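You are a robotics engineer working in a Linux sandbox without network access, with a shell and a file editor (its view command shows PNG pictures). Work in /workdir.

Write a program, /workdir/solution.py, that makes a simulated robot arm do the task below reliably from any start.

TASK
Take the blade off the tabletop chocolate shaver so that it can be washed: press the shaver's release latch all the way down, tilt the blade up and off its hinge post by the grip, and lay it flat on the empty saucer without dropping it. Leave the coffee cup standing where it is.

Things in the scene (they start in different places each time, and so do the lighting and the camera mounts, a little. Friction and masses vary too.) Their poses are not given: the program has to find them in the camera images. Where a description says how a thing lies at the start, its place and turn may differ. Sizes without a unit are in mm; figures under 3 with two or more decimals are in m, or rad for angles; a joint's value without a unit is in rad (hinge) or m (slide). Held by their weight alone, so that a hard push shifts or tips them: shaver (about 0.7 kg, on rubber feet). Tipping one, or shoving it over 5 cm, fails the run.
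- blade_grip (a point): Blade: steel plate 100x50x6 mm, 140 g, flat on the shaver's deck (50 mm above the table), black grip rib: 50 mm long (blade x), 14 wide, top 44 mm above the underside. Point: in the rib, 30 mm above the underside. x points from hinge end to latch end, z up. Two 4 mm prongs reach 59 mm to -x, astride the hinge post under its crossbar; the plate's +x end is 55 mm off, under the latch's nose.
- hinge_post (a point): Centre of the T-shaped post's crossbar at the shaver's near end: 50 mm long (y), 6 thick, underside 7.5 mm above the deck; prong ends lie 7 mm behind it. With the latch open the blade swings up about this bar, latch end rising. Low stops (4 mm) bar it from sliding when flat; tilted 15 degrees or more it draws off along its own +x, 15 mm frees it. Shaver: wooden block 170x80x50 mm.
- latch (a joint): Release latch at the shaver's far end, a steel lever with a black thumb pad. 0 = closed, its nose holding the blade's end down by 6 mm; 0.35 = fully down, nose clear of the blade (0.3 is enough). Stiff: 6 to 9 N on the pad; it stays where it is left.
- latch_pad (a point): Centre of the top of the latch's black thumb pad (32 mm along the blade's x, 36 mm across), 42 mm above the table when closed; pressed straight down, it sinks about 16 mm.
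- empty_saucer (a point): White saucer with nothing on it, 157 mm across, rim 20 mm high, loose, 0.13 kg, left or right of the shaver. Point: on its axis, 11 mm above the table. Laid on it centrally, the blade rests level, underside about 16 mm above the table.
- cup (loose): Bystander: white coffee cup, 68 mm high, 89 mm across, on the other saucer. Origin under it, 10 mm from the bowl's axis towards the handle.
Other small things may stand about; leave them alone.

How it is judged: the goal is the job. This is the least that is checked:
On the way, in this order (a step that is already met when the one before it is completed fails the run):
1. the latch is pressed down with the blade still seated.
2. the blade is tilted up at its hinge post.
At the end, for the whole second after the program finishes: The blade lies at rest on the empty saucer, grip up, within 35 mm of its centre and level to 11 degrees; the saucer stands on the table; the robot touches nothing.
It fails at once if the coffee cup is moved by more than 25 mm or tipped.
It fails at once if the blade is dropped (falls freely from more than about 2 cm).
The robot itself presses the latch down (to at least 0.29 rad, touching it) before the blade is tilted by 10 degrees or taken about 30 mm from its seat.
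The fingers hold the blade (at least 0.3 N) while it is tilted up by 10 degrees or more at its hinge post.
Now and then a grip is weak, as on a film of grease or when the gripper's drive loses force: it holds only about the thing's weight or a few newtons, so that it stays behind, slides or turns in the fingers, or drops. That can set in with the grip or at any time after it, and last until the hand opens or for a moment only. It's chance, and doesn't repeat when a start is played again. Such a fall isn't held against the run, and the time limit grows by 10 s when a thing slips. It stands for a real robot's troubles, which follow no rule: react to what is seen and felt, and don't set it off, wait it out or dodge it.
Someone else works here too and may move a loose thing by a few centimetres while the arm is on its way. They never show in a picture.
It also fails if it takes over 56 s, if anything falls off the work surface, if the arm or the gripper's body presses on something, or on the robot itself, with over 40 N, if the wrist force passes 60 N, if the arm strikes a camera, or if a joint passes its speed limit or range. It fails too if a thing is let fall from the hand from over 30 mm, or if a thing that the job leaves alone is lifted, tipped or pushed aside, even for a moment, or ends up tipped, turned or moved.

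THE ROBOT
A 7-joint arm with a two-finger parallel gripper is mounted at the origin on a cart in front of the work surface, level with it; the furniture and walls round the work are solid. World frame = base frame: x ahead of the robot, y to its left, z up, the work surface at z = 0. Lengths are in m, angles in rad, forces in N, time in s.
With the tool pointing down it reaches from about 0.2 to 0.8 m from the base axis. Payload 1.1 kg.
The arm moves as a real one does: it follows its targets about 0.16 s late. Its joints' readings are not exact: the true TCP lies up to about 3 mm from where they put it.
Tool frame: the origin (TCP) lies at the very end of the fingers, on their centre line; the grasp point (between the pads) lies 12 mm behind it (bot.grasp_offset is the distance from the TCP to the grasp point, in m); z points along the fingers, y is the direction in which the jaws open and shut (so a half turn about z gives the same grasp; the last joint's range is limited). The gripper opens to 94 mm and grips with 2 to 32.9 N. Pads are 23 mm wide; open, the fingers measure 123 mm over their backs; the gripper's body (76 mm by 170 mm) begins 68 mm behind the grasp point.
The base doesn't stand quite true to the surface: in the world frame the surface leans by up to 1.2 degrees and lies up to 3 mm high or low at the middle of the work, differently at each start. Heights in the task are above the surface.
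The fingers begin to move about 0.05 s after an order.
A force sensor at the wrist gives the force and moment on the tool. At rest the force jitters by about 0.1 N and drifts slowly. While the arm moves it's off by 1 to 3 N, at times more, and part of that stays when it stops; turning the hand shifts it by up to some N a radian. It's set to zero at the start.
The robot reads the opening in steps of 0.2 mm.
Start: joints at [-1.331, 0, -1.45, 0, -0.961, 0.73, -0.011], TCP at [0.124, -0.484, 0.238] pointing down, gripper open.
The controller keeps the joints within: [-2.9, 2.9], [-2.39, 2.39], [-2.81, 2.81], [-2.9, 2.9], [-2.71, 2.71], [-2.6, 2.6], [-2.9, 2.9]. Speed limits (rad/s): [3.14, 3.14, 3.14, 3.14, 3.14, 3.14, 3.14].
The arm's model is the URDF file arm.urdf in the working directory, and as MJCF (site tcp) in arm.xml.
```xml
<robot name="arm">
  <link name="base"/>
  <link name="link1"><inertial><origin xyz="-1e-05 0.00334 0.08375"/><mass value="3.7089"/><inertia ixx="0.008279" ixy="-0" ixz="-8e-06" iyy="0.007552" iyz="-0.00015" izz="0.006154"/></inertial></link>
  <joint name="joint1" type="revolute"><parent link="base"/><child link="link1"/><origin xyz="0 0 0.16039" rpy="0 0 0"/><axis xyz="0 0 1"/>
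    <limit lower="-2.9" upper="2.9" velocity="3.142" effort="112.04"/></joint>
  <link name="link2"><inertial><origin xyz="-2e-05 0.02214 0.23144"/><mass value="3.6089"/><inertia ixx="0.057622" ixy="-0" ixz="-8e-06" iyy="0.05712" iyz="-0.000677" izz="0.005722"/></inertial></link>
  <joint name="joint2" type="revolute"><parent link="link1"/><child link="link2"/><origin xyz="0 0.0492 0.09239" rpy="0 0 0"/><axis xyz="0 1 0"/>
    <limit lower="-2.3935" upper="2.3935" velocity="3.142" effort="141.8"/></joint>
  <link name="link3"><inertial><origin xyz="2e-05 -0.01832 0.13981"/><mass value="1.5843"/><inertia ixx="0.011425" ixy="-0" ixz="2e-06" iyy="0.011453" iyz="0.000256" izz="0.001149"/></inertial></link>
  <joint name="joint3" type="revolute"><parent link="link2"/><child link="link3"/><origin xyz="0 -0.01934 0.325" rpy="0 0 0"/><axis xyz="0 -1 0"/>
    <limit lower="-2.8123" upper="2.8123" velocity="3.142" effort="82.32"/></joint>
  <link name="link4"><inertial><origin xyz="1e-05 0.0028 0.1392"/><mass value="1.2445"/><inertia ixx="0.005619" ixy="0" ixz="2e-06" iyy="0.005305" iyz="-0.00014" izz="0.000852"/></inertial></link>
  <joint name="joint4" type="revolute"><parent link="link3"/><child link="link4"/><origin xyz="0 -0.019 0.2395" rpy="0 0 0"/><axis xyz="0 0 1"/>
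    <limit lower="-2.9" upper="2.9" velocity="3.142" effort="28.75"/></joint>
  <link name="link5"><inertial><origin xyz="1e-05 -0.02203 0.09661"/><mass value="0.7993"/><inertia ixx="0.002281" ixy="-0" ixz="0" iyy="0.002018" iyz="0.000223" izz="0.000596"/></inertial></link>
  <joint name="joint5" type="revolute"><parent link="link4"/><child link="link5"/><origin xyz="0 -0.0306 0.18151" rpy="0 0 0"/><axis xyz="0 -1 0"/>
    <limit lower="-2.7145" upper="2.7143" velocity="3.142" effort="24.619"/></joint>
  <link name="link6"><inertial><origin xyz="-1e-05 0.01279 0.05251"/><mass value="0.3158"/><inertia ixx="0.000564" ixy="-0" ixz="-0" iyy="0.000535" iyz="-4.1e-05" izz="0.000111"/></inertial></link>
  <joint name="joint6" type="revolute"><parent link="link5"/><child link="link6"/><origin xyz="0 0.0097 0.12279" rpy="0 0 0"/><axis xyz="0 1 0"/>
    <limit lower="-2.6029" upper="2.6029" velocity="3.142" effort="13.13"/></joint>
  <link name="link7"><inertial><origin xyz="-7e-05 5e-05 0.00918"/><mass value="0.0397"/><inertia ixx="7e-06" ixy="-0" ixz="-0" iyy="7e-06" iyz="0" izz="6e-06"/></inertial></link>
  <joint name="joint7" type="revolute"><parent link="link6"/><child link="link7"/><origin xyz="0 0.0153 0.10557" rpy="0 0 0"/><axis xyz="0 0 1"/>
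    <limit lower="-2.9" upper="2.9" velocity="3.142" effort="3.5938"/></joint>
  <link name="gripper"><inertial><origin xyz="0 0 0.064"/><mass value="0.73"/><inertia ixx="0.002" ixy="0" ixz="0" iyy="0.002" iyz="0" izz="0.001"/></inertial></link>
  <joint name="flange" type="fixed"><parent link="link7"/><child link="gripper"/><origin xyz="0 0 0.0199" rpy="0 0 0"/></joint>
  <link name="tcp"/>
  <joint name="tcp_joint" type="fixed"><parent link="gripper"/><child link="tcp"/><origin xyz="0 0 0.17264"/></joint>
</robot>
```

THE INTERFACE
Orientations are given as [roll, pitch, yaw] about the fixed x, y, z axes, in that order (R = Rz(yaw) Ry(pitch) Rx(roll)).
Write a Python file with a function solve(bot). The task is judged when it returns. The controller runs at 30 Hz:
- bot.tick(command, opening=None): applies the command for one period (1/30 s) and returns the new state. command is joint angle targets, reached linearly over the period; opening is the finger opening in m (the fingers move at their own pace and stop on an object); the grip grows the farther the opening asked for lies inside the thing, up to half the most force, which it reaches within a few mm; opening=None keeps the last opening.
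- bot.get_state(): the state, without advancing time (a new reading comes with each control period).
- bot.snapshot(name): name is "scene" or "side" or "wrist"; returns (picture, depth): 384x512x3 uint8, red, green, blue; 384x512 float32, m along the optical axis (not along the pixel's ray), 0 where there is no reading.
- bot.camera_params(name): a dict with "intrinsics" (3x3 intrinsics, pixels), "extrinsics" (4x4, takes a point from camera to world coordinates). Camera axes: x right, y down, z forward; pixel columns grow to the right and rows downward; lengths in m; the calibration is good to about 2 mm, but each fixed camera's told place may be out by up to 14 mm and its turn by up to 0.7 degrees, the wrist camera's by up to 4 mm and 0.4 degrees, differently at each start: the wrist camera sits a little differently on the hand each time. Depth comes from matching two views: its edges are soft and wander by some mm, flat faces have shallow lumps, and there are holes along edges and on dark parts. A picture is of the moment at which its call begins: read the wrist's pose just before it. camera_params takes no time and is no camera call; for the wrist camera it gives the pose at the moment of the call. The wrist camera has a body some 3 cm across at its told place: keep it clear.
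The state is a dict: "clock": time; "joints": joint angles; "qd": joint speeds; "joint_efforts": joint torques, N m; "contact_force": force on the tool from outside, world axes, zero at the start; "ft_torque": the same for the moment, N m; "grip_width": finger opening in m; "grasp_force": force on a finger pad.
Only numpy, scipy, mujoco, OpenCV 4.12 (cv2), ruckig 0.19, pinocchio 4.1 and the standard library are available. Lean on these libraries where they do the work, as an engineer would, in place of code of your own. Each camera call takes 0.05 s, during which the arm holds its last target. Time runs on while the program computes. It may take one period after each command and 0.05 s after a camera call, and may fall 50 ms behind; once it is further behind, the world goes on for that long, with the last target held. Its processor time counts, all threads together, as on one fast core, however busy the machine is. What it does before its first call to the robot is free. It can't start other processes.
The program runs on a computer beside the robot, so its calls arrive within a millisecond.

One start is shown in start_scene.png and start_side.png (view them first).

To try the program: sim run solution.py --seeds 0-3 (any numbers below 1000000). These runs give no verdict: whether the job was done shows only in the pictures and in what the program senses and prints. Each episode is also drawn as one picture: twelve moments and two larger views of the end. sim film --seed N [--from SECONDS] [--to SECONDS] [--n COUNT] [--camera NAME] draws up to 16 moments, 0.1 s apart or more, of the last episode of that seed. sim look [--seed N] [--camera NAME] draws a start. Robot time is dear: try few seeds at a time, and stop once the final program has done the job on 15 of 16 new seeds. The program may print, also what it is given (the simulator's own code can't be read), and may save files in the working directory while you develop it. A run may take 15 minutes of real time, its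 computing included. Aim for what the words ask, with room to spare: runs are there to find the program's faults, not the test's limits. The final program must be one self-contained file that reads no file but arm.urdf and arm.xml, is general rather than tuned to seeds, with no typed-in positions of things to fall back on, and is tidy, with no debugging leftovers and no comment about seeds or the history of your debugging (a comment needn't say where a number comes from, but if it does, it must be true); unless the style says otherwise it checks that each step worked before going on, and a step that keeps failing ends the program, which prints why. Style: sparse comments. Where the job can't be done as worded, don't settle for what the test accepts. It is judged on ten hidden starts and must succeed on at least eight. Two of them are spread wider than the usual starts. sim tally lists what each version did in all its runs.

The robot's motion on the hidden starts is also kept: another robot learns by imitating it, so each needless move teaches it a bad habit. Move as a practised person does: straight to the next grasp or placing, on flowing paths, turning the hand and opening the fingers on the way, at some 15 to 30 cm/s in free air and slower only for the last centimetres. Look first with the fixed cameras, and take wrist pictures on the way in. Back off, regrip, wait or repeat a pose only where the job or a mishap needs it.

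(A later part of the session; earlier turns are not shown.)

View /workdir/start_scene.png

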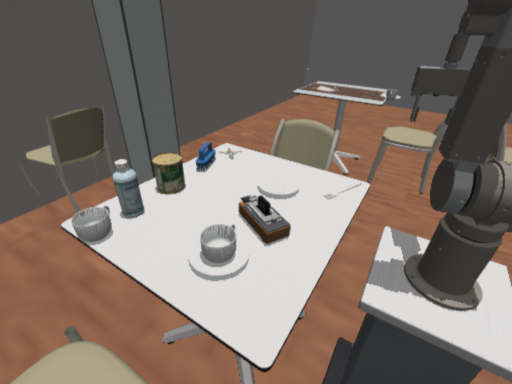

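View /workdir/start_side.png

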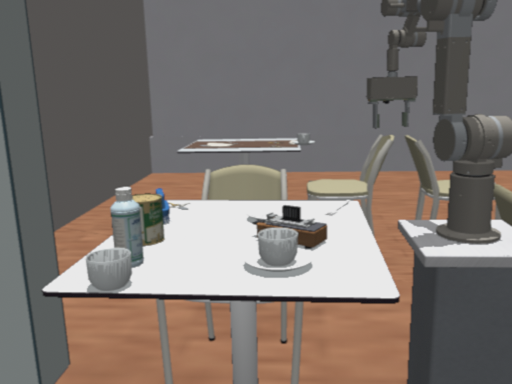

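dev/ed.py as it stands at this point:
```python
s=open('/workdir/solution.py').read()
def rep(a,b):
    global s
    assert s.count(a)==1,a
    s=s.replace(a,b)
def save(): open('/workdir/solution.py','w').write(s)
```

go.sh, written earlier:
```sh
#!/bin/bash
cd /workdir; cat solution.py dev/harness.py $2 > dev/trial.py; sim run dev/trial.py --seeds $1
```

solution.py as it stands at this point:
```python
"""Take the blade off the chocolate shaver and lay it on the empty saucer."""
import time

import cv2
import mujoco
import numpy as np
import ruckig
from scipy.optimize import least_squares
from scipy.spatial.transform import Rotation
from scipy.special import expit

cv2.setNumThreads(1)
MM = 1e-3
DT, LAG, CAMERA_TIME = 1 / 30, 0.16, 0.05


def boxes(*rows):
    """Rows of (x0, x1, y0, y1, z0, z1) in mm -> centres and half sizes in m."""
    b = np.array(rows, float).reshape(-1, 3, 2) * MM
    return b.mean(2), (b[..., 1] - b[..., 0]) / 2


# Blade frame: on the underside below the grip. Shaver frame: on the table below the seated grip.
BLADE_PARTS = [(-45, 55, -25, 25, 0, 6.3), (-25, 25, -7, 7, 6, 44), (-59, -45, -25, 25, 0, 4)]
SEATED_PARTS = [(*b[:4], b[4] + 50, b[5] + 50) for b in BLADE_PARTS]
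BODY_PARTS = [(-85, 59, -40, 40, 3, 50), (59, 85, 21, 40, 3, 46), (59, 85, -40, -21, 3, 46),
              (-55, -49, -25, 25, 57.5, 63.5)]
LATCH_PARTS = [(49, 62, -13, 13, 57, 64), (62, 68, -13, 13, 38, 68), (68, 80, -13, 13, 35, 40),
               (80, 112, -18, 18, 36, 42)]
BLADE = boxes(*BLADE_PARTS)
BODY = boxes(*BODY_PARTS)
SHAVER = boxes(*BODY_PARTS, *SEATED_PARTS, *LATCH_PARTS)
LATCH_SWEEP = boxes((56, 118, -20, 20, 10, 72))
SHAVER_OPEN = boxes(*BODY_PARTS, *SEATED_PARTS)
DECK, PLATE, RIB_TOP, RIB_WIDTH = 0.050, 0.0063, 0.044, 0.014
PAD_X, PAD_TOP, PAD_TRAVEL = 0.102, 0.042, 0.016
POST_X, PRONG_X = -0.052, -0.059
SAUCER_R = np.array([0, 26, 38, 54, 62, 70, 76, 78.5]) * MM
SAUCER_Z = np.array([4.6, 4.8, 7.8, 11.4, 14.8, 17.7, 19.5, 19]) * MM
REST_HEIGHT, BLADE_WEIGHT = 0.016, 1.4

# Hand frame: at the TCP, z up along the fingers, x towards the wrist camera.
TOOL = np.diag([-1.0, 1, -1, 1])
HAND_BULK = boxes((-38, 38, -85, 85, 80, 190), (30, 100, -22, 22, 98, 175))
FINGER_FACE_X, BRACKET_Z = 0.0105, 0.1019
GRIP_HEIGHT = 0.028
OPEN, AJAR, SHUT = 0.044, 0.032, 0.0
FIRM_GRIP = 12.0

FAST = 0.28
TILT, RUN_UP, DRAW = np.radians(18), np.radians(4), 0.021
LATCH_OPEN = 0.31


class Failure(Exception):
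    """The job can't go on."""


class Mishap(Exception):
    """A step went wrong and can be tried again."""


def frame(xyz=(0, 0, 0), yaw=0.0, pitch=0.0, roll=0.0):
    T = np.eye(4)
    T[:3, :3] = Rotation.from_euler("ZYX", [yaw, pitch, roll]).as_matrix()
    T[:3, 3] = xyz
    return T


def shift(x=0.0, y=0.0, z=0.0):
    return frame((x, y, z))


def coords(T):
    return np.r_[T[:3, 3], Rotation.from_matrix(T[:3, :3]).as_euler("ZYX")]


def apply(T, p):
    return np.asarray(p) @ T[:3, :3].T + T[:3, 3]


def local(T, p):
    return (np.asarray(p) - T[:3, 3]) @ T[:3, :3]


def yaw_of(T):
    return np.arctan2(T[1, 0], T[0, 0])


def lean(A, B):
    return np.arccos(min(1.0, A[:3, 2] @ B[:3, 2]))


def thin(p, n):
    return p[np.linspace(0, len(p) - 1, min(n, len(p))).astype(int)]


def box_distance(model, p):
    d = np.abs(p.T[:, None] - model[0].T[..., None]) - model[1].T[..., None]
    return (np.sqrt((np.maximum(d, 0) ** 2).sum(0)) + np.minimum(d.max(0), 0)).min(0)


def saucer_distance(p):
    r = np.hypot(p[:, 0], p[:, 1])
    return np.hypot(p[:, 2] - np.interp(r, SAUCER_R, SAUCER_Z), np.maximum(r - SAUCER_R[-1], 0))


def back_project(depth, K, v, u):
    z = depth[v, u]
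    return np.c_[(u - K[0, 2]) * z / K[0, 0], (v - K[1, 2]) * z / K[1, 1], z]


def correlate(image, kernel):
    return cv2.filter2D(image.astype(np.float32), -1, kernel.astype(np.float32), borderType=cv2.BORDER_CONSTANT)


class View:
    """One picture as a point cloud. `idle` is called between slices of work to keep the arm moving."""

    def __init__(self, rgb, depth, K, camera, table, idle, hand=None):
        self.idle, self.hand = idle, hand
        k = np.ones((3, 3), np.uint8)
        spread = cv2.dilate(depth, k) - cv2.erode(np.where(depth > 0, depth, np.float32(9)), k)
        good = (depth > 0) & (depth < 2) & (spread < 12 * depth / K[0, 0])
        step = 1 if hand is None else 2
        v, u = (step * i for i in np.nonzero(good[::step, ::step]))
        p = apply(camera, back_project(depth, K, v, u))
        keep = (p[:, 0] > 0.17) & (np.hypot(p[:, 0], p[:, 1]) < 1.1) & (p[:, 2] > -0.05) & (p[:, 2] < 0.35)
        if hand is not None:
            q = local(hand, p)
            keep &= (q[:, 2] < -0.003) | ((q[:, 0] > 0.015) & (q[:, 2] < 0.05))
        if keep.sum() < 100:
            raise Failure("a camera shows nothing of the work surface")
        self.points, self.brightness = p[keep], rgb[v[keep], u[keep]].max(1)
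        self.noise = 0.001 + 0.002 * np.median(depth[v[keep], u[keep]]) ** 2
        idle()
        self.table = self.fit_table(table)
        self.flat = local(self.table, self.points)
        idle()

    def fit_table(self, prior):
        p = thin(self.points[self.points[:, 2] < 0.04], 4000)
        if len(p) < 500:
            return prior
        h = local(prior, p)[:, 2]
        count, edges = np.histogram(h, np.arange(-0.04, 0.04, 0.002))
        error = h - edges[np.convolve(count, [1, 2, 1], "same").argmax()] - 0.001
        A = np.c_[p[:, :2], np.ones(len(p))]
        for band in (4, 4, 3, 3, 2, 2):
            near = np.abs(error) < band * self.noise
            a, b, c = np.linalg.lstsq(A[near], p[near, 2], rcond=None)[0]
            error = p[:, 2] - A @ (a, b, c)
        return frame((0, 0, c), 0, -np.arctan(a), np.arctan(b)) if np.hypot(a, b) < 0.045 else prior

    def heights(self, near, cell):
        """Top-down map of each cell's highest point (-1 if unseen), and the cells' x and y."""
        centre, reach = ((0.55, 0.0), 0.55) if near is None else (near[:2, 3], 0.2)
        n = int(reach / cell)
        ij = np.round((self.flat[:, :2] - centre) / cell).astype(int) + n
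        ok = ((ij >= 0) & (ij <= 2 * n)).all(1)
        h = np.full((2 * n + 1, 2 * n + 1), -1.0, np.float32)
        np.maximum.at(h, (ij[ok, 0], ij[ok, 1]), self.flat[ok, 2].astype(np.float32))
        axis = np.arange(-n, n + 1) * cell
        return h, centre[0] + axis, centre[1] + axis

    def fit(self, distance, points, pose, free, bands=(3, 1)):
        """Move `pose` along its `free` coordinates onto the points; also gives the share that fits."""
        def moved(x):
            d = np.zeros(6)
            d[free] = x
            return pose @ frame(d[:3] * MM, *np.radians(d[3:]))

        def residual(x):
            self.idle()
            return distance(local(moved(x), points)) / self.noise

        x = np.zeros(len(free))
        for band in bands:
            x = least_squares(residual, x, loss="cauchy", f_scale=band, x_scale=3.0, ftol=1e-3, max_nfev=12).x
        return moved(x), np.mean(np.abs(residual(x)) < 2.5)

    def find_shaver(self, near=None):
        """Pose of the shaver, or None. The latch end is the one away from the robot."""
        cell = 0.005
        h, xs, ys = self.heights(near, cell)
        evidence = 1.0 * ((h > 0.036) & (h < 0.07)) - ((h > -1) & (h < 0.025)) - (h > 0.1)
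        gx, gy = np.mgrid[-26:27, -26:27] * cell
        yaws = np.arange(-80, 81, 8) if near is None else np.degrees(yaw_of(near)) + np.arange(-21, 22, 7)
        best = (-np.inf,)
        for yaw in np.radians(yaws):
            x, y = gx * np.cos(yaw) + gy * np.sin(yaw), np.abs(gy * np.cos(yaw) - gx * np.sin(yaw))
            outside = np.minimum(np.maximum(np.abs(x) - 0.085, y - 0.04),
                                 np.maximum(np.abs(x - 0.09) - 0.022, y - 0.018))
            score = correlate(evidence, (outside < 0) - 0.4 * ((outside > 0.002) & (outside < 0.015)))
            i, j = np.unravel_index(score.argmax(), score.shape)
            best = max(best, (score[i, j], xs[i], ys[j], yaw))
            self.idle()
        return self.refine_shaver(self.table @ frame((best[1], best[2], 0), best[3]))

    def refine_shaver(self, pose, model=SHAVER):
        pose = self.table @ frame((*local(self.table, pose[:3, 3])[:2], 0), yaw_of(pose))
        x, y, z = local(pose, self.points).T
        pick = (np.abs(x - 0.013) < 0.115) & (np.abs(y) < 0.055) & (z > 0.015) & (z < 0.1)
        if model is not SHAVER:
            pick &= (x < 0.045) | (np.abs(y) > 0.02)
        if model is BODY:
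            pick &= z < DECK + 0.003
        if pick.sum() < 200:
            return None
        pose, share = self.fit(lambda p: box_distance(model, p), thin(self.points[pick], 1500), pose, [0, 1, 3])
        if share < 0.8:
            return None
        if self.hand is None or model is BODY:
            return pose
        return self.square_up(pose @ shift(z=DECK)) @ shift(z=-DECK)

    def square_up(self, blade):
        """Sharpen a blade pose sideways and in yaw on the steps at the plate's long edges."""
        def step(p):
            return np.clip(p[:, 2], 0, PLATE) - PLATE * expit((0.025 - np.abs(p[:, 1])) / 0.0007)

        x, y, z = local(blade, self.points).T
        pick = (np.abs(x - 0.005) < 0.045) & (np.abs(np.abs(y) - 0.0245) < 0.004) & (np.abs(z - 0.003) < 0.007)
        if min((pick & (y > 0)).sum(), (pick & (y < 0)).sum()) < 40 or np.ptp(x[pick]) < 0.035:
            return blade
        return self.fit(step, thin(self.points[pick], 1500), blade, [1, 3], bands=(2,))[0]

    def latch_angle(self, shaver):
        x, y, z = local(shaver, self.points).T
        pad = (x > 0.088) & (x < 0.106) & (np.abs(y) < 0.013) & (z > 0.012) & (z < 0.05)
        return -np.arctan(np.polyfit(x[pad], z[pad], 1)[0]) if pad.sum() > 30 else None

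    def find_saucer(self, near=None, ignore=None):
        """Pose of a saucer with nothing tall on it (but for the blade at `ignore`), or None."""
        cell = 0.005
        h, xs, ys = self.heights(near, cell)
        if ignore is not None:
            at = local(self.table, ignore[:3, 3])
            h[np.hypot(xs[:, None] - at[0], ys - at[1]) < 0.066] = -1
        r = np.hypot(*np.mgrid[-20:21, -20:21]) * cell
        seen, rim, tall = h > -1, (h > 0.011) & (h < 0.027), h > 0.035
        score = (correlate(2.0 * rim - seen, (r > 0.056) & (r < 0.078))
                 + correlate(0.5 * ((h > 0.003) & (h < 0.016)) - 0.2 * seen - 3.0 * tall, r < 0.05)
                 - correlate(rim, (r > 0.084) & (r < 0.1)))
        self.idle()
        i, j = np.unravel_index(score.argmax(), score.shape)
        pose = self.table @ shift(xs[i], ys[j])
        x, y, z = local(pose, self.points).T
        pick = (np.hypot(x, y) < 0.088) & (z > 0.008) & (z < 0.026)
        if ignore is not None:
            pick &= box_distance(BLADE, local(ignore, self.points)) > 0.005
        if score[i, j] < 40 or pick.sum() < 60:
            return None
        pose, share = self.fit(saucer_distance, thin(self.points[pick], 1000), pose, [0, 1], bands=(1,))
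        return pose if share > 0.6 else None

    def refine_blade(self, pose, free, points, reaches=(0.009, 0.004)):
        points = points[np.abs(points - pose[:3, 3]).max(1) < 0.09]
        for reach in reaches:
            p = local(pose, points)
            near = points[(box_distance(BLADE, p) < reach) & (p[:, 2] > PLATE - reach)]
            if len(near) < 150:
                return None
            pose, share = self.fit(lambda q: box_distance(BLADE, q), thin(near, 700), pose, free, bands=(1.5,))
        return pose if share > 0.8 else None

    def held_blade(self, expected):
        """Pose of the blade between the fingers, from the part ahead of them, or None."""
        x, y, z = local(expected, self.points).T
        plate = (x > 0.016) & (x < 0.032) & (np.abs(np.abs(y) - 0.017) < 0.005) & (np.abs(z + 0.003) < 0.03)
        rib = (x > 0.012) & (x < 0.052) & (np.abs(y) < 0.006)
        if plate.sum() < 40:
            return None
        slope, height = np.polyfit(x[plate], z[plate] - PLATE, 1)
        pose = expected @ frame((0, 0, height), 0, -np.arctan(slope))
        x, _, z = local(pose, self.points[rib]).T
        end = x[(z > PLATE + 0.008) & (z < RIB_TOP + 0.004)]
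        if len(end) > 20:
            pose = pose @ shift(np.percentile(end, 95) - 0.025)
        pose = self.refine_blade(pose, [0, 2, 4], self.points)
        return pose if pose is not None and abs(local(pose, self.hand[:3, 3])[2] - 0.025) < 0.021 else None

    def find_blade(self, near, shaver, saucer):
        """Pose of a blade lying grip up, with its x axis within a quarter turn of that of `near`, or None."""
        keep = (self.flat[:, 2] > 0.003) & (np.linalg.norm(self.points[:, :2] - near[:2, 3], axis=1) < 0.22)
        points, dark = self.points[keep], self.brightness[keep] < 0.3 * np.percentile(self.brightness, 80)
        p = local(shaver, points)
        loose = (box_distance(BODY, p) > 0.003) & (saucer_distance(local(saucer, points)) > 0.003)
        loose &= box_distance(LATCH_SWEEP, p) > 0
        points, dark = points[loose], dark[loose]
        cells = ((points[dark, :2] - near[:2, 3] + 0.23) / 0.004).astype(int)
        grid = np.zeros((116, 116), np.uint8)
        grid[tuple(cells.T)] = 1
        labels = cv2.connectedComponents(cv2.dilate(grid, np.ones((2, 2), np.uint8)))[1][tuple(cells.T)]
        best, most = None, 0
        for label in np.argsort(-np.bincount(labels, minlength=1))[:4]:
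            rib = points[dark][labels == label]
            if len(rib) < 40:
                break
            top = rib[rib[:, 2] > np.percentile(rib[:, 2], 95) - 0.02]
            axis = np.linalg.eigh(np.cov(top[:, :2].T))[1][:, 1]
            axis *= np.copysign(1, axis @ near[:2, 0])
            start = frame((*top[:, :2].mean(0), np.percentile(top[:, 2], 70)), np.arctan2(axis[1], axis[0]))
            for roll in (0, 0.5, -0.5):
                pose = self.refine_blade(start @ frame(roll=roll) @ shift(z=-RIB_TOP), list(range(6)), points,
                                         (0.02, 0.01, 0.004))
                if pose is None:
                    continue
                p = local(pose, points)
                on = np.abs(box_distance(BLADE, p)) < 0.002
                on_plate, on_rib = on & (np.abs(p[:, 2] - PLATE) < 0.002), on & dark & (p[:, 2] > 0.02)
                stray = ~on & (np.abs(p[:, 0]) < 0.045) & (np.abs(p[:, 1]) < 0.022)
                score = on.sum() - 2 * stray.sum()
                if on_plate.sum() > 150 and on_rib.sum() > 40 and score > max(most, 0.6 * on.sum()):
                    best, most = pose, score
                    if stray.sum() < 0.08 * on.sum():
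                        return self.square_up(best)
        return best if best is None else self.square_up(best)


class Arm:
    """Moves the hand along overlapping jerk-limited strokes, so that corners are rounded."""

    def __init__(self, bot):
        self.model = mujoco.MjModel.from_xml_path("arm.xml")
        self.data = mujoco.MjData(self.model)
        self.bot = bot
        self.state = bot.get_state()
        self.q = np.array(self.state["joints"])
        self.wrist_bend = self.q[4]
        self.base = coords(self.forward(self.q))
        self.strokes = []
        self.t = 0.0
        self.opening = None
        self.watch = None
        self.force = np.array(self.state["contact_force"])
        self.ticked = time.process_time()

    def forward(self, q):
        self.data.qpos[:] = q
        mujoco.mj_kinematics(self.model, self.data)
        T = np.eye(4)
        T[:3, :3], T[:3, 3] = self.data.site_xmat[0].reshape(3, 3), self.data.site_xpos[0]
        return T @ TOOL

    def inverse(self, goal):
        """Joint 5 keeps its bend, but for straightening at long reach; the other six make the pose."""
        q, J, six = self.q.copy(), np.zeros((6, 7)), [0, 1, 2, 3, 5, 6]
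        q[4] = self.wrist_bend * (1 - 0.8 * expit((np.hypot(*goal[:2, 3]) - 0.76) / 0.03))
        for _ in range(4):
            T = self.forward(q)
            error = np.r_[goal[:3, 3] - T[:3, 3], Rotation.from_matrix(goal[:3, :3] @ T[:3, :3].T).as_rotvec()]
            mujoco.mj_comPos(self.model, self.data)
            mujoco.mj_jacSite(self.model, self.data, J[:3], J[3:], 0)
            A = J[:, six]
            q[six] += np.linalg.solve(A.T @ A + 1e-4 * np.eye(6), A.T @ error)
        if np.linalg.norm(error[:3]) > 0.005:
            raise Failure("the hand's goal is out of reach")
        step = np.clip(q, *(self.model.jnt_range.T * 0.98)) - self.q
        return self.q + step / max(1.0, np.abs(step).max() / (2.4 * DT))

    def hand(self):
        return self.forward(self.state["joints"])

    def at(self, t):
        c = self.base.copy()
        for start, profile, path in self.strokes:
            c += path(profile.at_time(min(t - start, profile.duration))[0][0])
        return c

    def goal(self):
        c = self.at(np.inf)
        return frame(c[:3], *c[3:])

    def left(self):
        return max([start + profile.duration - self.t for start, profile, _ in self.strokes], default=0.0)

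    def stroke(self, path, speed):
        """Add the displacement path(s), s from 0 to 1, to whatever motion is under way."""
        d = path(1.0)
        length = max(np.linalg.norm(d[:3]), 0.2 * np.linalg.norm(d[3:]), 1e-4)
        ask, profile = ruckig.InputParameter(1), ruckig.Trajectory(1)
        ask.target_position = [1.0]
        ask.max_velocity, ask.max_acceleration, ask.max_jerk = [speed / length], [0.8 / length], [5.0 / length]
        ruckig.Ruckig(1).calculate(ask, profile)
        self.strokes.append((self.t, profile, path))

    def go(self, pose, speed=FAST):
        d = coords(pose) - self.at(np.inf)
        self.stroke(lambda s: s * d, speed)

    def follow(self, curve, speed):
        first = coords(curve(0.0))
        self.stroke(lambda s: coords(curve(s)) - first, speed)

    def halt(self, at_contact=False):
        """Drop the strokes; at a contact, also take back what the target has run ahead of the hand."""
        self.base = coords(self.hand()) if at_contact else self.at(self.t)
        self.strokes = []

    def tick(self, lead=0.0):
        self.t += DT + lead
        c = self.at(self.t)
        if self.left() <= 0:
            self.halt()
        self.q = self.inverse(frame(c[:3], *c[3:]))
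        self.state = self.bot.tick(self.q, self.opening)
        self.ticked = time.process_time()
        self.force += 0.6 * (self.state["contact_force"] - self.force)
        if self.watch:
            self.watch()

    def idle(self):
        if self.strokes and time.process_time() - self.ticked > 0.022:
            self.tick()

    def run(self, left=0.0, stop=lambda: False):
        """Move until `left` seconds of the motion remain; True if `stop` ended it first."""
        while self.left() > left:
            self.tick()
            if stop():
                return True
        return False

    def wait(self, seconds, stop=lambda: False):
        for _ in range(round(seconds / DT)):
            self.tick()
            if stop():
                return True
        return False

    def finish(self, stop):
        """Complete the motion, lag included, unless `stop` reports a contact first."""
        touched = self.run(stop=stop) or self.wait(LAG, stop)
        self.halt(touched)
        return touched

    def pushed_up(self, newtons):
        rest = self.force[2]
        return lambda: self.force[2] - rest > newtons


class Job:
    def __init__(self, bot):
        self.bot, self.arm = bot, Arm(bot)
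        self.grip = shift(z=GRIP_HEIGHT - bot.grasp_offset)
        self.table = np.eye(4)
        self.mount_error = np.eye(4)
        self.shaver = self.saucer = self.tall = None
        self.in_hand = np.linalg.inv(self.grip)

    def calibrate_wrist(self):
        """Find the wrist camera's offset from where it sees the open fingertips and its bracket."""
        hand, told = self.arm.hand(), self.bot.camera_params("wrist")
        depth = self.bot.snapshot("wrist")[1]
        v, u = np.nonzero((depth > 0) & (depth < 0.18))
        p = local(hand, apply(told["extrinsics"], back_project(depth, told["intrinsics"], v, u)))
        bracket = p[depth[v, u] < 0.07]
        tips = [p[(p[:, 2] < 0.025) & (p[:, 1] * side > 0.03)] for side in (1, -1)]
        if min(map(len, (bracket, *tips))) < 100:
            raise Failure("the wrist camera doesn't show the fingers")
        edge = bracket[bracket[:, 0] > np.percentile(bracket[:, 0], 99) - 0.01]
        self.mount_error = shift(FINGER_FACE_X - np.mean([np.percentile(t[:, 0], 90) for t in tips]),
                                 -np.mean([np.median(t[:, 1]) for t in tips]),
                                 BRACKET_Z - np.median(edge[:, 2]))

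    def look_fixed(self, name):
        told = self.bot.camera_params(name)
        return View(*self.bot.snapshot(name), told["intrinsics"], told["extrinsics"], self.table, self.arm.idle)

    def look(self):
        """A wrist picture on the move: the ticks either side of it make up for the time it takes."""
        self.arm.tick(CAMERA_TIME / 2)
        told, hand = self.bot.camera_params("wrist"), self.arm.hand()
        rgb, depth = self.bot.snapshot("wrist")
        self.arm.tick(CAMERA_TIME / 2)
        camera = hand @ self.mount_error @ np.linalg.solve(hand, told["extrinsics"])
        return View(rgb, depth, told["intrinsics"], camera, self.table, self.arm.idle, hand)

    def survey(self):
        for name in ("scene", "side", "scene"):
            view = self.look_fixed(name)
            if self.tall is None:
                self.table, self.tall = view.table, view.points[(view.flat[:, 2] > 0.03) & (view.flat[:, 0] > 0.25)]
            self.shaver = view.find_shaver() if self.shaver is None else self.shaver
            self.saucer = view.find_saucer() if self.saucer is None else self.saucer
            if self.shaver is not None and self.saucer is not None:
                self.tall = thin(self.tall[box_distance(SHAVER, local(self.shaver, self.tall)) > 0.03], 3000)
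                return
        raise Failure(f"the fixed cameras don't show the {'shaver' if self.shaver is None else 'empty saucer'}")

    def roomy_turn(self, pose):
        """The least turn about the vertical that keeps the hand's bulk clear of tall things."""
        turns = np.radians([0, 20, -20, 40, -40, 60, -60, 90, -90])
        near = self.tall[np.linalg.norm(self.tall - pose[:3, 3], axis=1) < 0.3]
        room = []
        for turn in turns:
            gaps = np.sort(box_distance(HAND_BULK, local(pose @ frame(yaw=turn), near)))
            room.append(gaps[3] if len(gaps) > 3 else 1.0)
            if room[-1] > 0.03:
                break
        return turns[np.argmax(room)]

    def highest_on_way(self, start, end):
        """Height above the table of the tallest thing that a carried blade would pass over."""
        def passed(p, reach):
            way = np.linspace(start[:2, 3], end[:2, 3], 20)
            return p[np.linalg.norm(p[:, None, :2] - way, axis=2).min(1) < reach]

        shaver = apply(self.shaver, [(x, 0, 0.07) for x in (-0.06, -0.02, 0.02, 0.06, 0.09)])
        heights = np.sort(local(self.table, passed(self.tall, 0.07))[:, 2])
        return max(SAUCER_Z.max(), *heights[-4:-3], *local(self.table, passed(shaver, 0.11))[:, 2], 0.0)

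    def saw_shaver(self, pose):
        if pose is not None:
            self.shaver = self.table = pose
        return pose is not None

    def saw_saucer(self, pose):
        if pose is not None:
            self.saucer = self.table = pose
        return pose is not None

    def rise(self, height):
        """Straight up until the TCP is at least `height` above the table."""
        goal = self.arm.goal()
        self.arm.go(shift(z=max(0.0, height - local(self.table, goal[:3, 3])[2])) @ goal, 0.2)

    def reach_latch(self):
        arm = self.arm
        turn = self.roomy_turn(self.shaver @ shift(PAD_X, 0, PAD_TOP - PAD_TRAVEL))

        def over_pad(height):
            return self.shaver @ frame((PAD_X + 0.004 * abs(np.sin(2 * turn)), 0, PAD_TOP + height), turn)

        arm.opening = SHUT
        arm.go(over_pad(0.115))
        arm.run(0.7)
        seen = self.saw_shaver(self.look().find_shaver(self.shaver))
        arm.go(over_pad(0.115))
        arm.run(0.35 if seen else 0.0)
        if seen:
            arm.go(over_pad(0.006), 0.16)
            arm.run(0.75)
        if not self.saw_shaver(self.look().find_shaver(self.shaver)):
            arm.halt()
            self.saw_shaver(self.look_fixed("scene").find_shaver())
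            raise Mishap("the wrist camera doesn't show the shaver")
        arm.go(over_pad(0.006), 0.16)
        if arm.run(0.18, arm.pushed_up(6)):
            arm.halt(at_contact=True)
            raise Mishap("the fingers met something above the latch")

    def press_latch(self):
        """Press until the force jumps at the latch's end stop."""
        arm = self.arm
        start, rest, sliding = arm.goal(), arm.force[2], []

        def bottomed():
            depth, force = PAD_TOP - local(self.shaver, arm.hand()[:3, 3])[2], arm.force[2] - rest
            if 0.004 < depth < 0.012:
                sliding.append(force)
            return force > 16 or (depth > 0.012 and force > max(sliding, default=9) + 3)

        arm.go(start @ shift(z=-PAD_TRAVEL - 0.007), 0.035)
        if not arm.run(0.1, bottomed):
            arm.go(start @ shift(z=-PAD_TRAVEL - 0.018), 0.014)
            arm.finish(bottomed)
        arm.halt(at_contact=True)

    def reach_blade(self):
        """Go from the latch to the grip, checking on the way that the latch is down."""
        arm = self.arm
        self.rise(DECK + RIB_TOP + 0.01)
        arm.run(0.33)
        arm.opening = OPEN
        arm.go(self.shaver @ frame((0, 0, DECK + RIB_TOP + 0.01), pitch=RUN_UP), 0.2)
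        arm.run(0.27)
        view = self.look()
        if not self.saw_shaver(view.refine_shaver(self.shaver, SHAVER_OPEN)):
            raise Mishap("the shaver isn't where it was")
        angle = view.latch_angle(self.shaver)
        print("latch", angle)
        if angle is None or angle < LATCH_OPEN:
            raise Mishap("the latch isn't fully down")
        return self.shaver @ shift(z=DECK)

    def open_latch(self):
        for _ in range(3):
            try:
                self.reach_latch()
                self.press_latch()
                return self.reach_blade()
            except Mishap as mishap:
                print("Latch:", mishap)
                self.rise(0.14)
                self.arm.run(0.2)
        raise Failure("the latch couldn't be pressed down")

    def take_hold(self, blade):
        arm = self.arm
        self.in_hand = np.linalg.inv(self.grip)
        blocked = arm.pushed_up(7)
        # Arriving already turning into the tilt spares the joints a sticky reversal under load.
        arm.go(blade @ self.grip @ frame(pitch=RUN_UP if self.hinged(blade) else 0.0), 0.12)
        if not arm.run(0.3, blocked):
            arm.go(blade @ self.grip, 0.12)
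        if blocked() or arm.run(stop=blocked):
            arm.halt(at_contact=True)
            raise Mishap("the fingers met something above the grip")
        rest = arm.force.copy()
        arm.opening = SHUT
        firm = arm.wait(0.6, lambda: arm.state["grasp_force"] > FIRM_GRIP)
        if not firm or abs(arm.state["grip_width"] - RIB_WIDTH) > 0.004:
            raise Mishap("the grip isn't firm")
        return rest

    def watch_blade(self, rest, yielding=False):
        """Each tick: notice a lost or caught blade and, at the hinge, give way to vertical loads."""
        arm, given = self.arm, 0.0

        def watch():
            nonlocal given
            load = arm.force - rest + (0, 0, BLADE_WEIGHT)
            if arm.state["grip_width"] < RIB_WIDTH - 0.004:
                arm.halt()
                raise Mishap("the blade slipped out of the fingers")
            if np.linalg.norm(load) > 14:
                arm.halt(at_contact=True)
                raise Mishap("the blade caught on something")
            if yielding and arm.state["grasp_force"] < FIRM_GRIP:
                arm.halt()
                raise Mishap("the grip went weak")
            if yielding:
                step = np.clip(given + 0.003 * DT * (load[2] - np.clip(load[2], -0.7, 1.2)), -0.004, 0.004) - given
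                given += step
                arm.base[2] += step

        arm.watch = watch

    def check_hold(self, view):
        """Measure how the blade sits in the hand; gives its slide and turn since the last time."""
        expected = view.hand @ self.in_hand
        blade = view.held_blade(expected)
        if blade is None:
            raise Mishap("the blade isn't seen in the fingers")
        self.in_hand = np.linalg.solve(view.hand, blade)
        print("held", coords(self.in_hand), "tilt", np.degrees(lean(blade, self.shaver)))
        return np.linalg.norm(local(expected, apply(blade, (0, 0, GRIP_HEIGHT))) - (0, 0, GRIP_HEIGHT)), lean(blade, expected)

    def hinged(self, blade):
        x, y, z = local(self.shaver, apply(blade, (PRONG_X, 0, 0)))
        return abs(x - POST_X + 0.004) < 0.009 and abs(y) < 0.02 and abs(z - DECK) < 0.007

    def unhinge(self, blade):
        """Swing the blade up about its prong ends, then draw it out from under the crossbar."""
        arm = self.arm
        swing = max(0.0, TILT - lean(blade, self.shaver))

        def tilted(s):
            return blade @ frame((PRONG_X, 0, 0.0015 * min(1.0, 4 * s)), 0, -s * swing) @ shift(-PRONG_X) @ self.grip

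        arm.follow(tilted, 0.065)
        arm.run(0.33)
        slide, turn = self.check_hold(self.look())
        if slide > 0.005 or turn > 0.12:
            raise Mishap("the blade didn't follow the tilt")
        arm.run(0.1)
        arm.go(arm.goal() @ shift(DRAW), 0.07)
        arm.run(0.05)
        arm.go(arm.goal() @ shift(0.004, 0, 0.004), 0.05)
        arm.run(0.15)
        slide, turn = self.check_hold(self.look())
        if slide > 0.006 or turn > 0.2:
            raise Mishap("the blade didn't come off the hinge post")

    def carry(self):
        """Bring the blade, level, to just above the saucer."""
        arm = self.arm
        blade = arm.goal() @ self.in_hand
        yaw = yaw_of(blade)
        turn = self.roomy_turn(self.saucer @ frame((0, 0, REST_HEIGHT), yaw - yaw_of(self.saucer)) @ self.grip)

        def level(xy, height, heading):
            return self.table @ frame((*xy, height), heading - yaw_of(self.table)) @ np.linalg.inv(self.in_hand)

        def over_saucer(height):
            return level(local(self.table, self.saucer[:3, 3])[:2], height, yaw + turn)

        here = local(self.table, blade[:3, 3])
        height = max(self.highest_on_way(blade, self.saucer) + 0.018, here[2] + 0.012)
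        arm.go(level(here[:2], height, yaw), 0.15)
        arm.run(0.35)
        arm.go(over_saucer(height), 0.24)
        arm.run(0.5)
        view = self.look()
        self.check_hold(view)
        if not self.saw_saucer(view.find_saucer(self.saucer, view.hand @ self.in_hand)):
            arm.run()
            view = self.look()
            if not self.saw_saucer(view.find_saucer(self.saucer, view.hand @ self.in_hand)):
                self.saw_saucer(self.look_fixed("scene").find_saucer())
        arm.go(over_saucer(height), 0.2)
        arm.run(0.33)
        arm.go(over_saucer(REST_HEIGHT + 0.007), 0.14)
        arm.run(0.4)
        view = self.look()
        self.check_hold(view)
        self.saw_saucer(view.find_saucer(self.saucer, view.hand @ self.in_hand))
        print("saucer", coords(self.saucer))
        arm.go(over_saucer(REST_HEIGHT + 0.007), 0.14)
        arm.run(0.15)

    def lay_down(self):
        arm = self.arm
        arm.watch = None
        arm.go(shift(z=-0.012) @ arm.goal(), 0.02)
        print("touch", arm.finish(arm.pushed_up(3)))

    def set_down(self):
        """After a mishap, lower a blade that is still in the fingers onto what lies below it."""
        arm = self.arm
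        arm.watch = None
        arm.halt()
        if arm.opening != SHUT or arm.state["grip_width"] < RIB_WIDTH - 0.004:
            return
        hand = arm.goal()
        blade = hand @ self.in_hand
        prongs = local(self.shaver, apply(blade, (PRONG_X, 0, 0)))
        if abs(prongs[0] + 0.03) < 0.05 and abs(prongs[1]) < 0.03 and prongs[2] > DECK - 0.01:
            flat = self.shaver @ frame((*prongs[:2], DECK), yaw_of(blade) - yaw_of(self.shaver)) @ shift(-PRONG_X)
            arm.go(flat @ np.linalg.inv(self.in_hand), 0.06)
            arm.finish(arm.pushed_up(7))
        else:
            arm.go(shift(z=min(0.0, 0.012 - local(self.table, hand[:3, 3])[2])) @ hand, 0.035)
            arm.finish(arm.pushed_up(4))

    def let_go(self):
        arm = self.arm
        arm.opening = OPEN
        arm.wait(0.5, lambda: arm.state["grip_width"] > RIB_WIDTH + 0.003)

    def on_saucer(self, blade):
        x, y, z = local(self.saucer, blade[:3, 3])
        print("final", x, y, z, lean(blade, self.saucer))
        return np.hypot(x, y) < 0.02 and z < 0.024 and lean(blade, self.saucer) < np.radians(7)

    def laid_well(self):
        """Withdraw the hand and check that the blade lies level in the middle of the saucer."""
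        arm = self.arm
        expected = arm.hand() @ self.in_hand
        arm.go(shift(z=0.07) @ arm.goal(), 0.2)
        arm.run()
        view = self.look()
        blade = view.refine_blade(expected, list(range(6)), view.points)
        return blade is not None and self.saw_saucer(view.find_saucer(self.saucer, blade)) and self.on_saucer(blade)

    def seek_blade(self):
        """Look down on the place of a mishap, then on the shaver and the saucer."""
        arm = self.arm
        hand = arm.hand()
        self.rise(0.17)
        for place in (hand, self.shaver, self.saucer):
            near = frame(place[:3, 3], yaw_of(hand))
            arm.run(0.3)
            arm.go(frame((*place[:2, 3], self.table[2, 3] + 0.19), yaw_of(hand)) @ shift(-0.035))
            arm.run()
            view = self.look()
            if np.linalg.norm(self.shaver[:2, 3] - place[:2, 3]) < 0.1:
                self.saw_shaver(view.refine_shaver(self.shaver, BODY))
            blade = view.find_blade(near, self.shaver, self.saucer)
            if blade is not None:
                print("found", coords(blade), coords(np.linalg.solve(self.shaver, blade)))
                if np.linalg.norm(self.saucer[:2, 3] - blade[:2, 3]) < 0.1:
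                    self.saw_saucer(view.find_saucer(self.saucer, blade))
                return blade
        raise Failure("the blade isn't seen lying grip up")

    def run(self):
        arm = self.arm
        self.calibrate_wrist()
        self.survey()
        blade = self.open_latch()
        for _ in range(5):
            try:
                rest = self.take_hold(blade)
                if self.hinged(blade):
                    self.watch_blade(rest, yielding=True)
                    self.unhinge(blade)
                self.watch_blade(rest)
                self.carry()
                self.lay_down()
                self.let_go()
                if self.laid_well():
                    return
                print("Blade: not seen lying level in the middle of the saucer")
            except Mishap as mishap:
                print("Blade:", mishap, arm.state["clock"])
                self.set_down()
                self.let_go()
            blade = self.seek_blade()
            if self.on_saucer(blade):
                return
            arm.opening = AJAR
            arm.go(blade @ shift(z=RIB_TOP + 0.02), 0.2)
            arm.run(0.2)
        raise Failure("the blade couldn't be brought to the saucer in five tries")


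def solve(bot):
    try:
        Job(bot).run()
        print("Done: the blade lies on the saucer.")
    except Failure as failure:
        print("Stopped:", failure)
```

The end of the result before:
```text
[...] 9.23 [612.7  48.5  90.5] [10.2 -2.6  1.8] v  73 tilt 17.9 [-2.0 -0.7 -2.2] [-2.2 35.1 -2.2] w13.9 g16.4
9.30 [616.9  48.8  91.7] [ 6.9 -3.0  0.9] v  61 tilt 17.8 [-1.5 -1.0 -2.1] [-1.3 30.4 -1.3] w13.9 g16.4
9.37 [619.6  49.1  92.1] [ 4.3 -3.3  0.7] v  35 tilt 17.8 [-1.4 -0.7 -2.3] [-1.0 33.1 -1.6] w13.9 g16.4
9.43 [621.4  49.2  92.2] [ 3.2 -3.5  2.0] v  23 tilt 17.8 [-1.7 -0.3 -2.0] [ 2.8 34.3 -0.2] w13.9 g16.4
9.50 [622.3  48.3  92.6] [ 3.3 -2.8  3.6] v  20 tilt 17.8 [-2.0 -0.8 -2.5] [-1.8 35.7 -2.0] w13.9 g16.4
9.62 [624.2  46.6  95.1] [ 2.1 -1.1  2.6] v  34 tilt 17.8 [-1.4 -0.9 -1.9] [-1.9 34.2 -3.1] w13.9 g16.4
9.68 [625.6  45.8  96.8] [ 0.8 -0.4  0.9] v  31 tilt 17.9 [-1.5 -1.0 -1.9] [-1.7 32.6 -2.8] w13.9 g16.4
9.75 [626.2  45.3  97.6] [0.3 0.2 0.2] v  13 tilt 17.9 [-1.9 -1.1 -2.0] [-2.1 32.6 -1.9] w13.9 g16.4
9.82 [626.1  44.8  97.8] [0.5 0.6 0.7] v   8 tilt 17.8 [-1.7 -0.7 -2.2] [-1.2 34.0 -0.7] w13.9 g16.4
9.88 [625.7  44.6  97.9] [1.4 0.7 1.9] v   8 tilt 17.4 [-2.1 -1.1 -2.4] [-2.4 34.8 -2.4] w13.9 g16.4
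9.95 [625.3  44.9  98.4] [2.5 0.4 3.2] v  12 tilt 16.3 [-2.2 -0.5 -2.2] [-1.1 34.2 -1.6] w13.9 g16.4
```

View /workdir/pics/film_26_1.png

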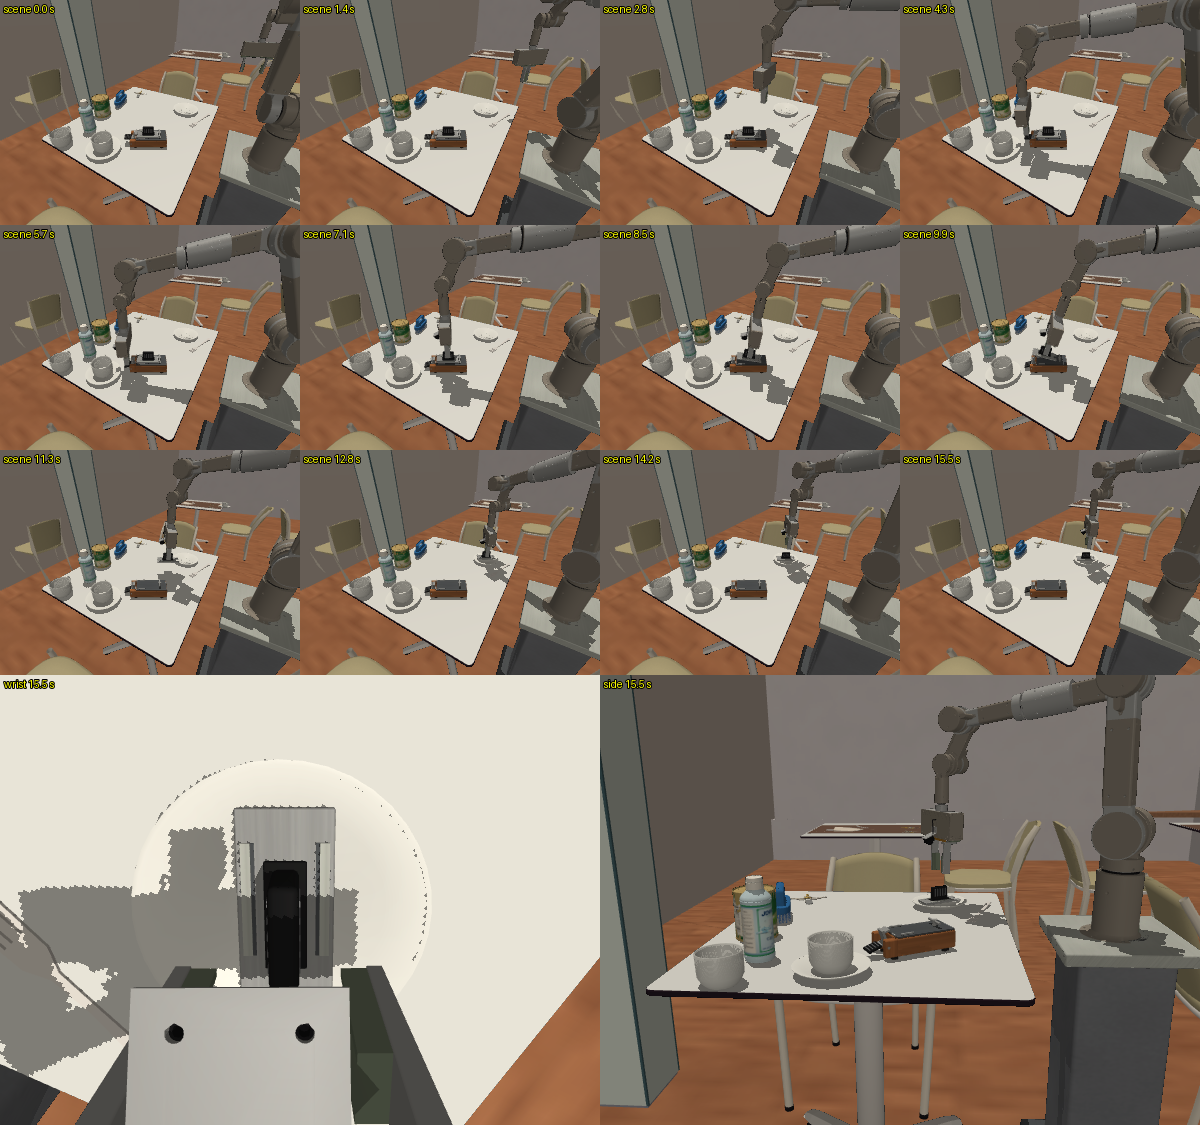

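```bash
cd /workdir; cat > dev/edit3.py <<'E'
from ed import *
import ed
rep("np.radians(18), np.radians(4), 0.021","np.radians(17.5), np.radians(4), 0.026")
rep('''        swing = max(0.0, TILT - lean(blade, self.shaver))
''','''        swing = max(0.0, TILT - lean(blade, self.shaver))
        sag = min(0.0, arm.hand()[2, 3] - arm.goal()[2, 3])
''')
rep("0.0015 * min(1.0, 4 * s))","sag * min(1.0, 3 * s))")
i=ed.s.index("        arm.run(0.33)\n        slide");j=ed.s.index("    def carry")
ed.s=ed.s[:i]+'''        arm.run(0.38)
        self.check_hold(self.look(), slide=0.005, turn=0.12)
        arm.run(0.17)
        arm.go(arm.goal() @ shift(DRAW), 0.09)
        arm.run(0.17)

'''+ed.s[j:]
rep('''    def check_hold(self, view):
        """Measure how the blade sits in the hand; gives its slide and turn since the last time."""''',
'''    def check_hold(self, view, slide=0.02, turn=0.5):
        """Measure how the blade sits in the hand, allowing it to have moved by `slide` and `turn`."""''')
rep('''        return np.linalg.norm(local(expected, apply(blade, (0, 0, GRIP_HEIGHT))) - (0, 0, GRIP_HEIGHT)), lean(blade, expected)
''','''        grip = (0, 0, GRIP_HEIGHT)
        if np.linalg.norm(apply(blade, grip) - apply(expected, grip)) > slide or lean(blade, expected) > turn:
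            raise Mishap("the blade slid in the fingers")
''')
rep('''        arm.go(level(here[:2], height, yaw), 0.15)
        arm.run(0.35)
''','''        arm.go(level(here[:2], height, yaw), 0.15)
        arm.wait(0.15)
        self.check_hold(self.look(), slide=0.008, turn=0.25)
        arm.run(0.4)
''')
rep('''        return pose if share > 0.8 else None

    def held''','''        return self.align_rib(pose, points) if share > 0.8 else None

    @staticmethod
    def align_rib(pose, points):
        """Sharpen a blade pose lengthwise on the end of the rib."""
        x, y, z = local(pose, points).T
        rib = x[(np.abs(x) < 0.052) & (np.abs(y) < 0.006) & (z > PLATE + 0.014) & (z < RIB_TOP + 0.004)]
        return pose @ shift(np.percentile(rib, 97) - 0.025) if len(rib) > 20 else pose

    def held''')
rep('''        rib = (x > 0.012) & (x < 0.052) & (np.abs(y) < 0.006)
''','')
rep('''        pose = expected @ frame((0, 0, height), 0, -np.arctan(slope))
        x, _, z = local(pose, self.points[rib]).T
        end = x[(z > PLATE + 0.008) & (z < RIB_TOP + 0.004)]
        if len(end) > 20:
            pose = pose @ shift(np.percentile(end, 95) - 0.025)
''','''        pose = self.align_rib(expected @ frame((0, 0, height), 0, -np.arctan(slope)), self.points)
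''')
rep('''    def seek_blade(self):''','''    def still_seated(self):
        """With the hand still at the shaver: the blade's pose if it lies in its seat, else None."""
        arm = self.arm
        seat = self.shaver @ shift(z=DECK)
        if np.linalg.norm(local(seat @ self.grip, arm.goal()[:3, 3])) > 0.03:
            return None
        arm.go(seat @ shift(-0.004, 0, 0.016) @ self.grip @ frame(pitch=RUN_UP), 0.12)
        arm.run()
        view = self.look()
        blade = view.held_blade(seat)
        if blade is None or np.linalg.norm(local(seat, blade[:3, 3])) > 0.004 or lean(blade, seat) > 0.04:
            return None
        return view.square_up(seat @ shift(local(seat, blade[:3, 3])[0]))

    def seek_blade(self):''')
rep('''            blade = self.seek_blade()
            if self.on_saucer(blade):
                return
            arm.opening = AJAR
            arm.go(blade @ shift(z=RIB_TOP + 0.02), 0.2)
            arm.run(0.2)
''','''            blade = self.still_seated()
            if blade is None:
                blade = self.seek_blade()
                if self.on_saucer(blade):
                    return
                arm.opening = AJAR
                arm.go(blade @ shift(z=RIB_TOP + 0.02), 0.2)
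                arm.run(0.2)
''')
rep('''        return pose if pose is not None and abs(local(pose, self.hand[:3, 3])[2] - 0.025) < 0.021 else None''',
'''        return pose if pose is not None and PLATE - 0.003 < local(pose, self.hand[:3, 3])[2] < RIB_TOP else None''')
save()
E
python dev/edit3.py; dev/go.sh 3-8
```

```text
seed 3: ran (14.26 s, 0.06 s of it while the program computed)
  peaks (forces smoothed over 0.04 s; joint_speed as a share of its limit): {'wrist_N': 13.27, 'joint_speed': 0.29}; upsets: ['saucer_empty was moved 25 mm at 3.6 s']
  printed:
    latch 0.3597283020743885
    held [ 0.0005 -0.     -0.0144  0.      0.0128  0.    ] tilt 9.938482780913274
    held [ 0.0004 -0.     -0.0142  0.      0.0167  0.    ] tilt 16.52965657629685
    held [ 0.0007  0.     -0.0145  0.      0.0115  0.    ] tilt 0.12799993824992706
    held [ 0.0008  0.     -0.0145  0.      0.0109  0.    ] tilt 0.48282822754476595
    saucer [ 0.5696  0.3278  0.0005  0.     -0.0164  0.0116]
    touch True
    final -0.00016304795223044647 -0.0005364043031925574 0.016318928891359094 0.024625257356901943
    Done: the blade lies on the saucer.
    tag 175177
seed 4: ran (15.68 s, 0.07 s of it while the program computed)
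  peaks (forces smoothed over 0.04 s; joint_speed as a share of its limit): {'wrist_N': 14.79, 'joint_speed': 0.28}
  printed:
    latch 0.3674304179040814
    Blade: the grip went weak 7.2833
    held [-0.0004 -0.     -0.0156  0.      0.0118  0.    ] tilt 9.959129875651753
    held [-0.0003 -0.     -0.0156  0.      0.0129 -0.    ] tilt 16.883750203442947
    held [-0.0004 -0.     -0.0155 -0.      0.0148 -0.    ] tilt 0.24762355096001126
    held [-0.0005 -0.     -0.0154 -0.      0.0173 -0.    ] tilt 0.16244031487520608
    saucer [ 0.5789 -0.229   0.0038  0.      0.0121  0.0008]
    touch True
    final 0.0003614663766776531 -0.0009732846301857584 0.0160678983116951 0.025460680831456174
    Done: the blade lies on the saucer.
    tag 197445
seed 5: ran (13.93 s)
  peaks (forces smoothed over 0.04 s; joint_speed as a share of its limit): {'wrist_N': 14.54, 'joint_speed': 0.27}
  printed:
    latch 0.3530454469232863
    held [ 0.0008 -0.     -0.0149  0.      0.0227 -0.    ] tilt 9.352098857685908
    held [-0.0054 -0.     -0.0185  0.      0.0822 -0.    ] tilt 12.896030930731374
    held [-0.0057 -0.     -0.0185  0.      0.08   -0.    ] tilt 1.2237009913415615
    held [-0.0054  0.     -0.0187 -0.      0.0754 -0.    ] tilt 0.5527738789118758
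    saucer [0.5789 0.2526 0.0041 0.     0.0023 0.0204]
    touch True
    final 0.000656181651875533 0.0021549309234357196 0.01582352860330372 0.016360045827993486
    Done: the blade lies on the saucer.
    tag 191420
seed 6: ran (13.99 s, 0.06 s of it while the program computed)
  peaks (forces smoothed over 0.04 s; joint_speed as a share of its limit): {'wrist_N': 14.52, 'joint_speed': 0.28}
  printed:
    latch 0.3517933322358776
    held [ 0.0007  0.     -0.0148 -0.      0.0131 -0.    ] tilt 9.911269364611856
    held [ 0.0009  0.     -0.015   0.      0.011   0.    ] tilt 16.957401351910935
    held [ 0.0009  0.     -0.0149 -0.      0.012   0.    ] tilt 0.24058663923785187
    held [ 0.001  -0.     -0.015  -0.      0.0102  0.    ] tilt 0.17747993603224868
    saucer [ 0.5693  0.263   0.0035 -0.      0.0175  0.0088]
    touch True
    final 0.0008252371399001601 9.69010547820927e-05 0.01586847375725523 0.011512245656527396
    Done: the blade lies on the saucer.
    tag 207887
seed 7: ran (15.1 s, 0.07 s of it while the program computed)
  peaks (forces smoothed over 0.04 s; joint_speed as a share of its limit): {'wrist_N': 13.61, 'joint_speed': 0.33}
  printed:
    latch 0.34895389249483355
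    held [-0.0001  0.     -0.0148  0.      0.0161 -0.    ] tilt 9.73644589611761
    held [-0.0003  0.     -0.0148  0.      0.0172  0.    ] tilt 16.43948465950512
    held [-0.0003  0.     -0.0148  0.      0.0177  0.    ] tilt 0.26384435911370724
    held [-0.0002 -0.     -0.015   0.      0.0137  0.    ] tilt 0.3549293914100745
    saucer [ 0.5791 -0.3009 -0.0018  0.     -0.0064  0.0174]
    touch True
    final 0.0015612283165857283 -0.0029871264816502866 0.015962312498228434 0.016048460759196782
    Done: the blade lies on the saucer.
    tag 159647
seed 8: ran (14.14 s, 0.07 s of it while the program computed)
  peaks (forces smoothed over 0.04 s; joint_speed as a share of its limit): {'wrist_N': 13.06, 'joint_speed': 0.27}; upsets: ['saucer_empty was moved 16 mm at 10.0 s']
  printed:
    latch 0.34773084993222136
    held [ 0.0005  0.     -0.0148 -0.      0.0156 -0.    ] tilt 9.757390014629218
    held [ 0.0005  0.     -0.0148  0.      0.0153 -0.    ] tilt 16.68174507224158
    held [ 0.0006 -0.     -0.0149 -0.      0.0118 -0.    ] tilt 0.42814132007407507
    held [ 0.0004 -0.     -0.0148  0.      0.0146 -0.    ] tilt 0.23345157232202665
    saucer [ 0.4898  0.3041  0.0001  0.      0.0091 -0.0026]
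    touch True
    final 0.0007089761148643425 0.0013005422877830043 0.01592786802767281 0.021485567742980223
    Done: the blade lies on the saucer.
    tag 173933
seed 3 drawn, picture: /workdir/pics/film_32_3.png
seed 4 drawn, picture: /workdir/pics/film_32_4.png
seed 5 drawn, picture: /workdir/pics/film_32_5.png
seed 6 drawn, picture: /workdir/pics/film_32_6.png
seed 7 drawn, picture: /workdir/pics/film_32_7.png
seed 8 drawn, picture: /workdir/pics/film_32_8.png
6 run
```

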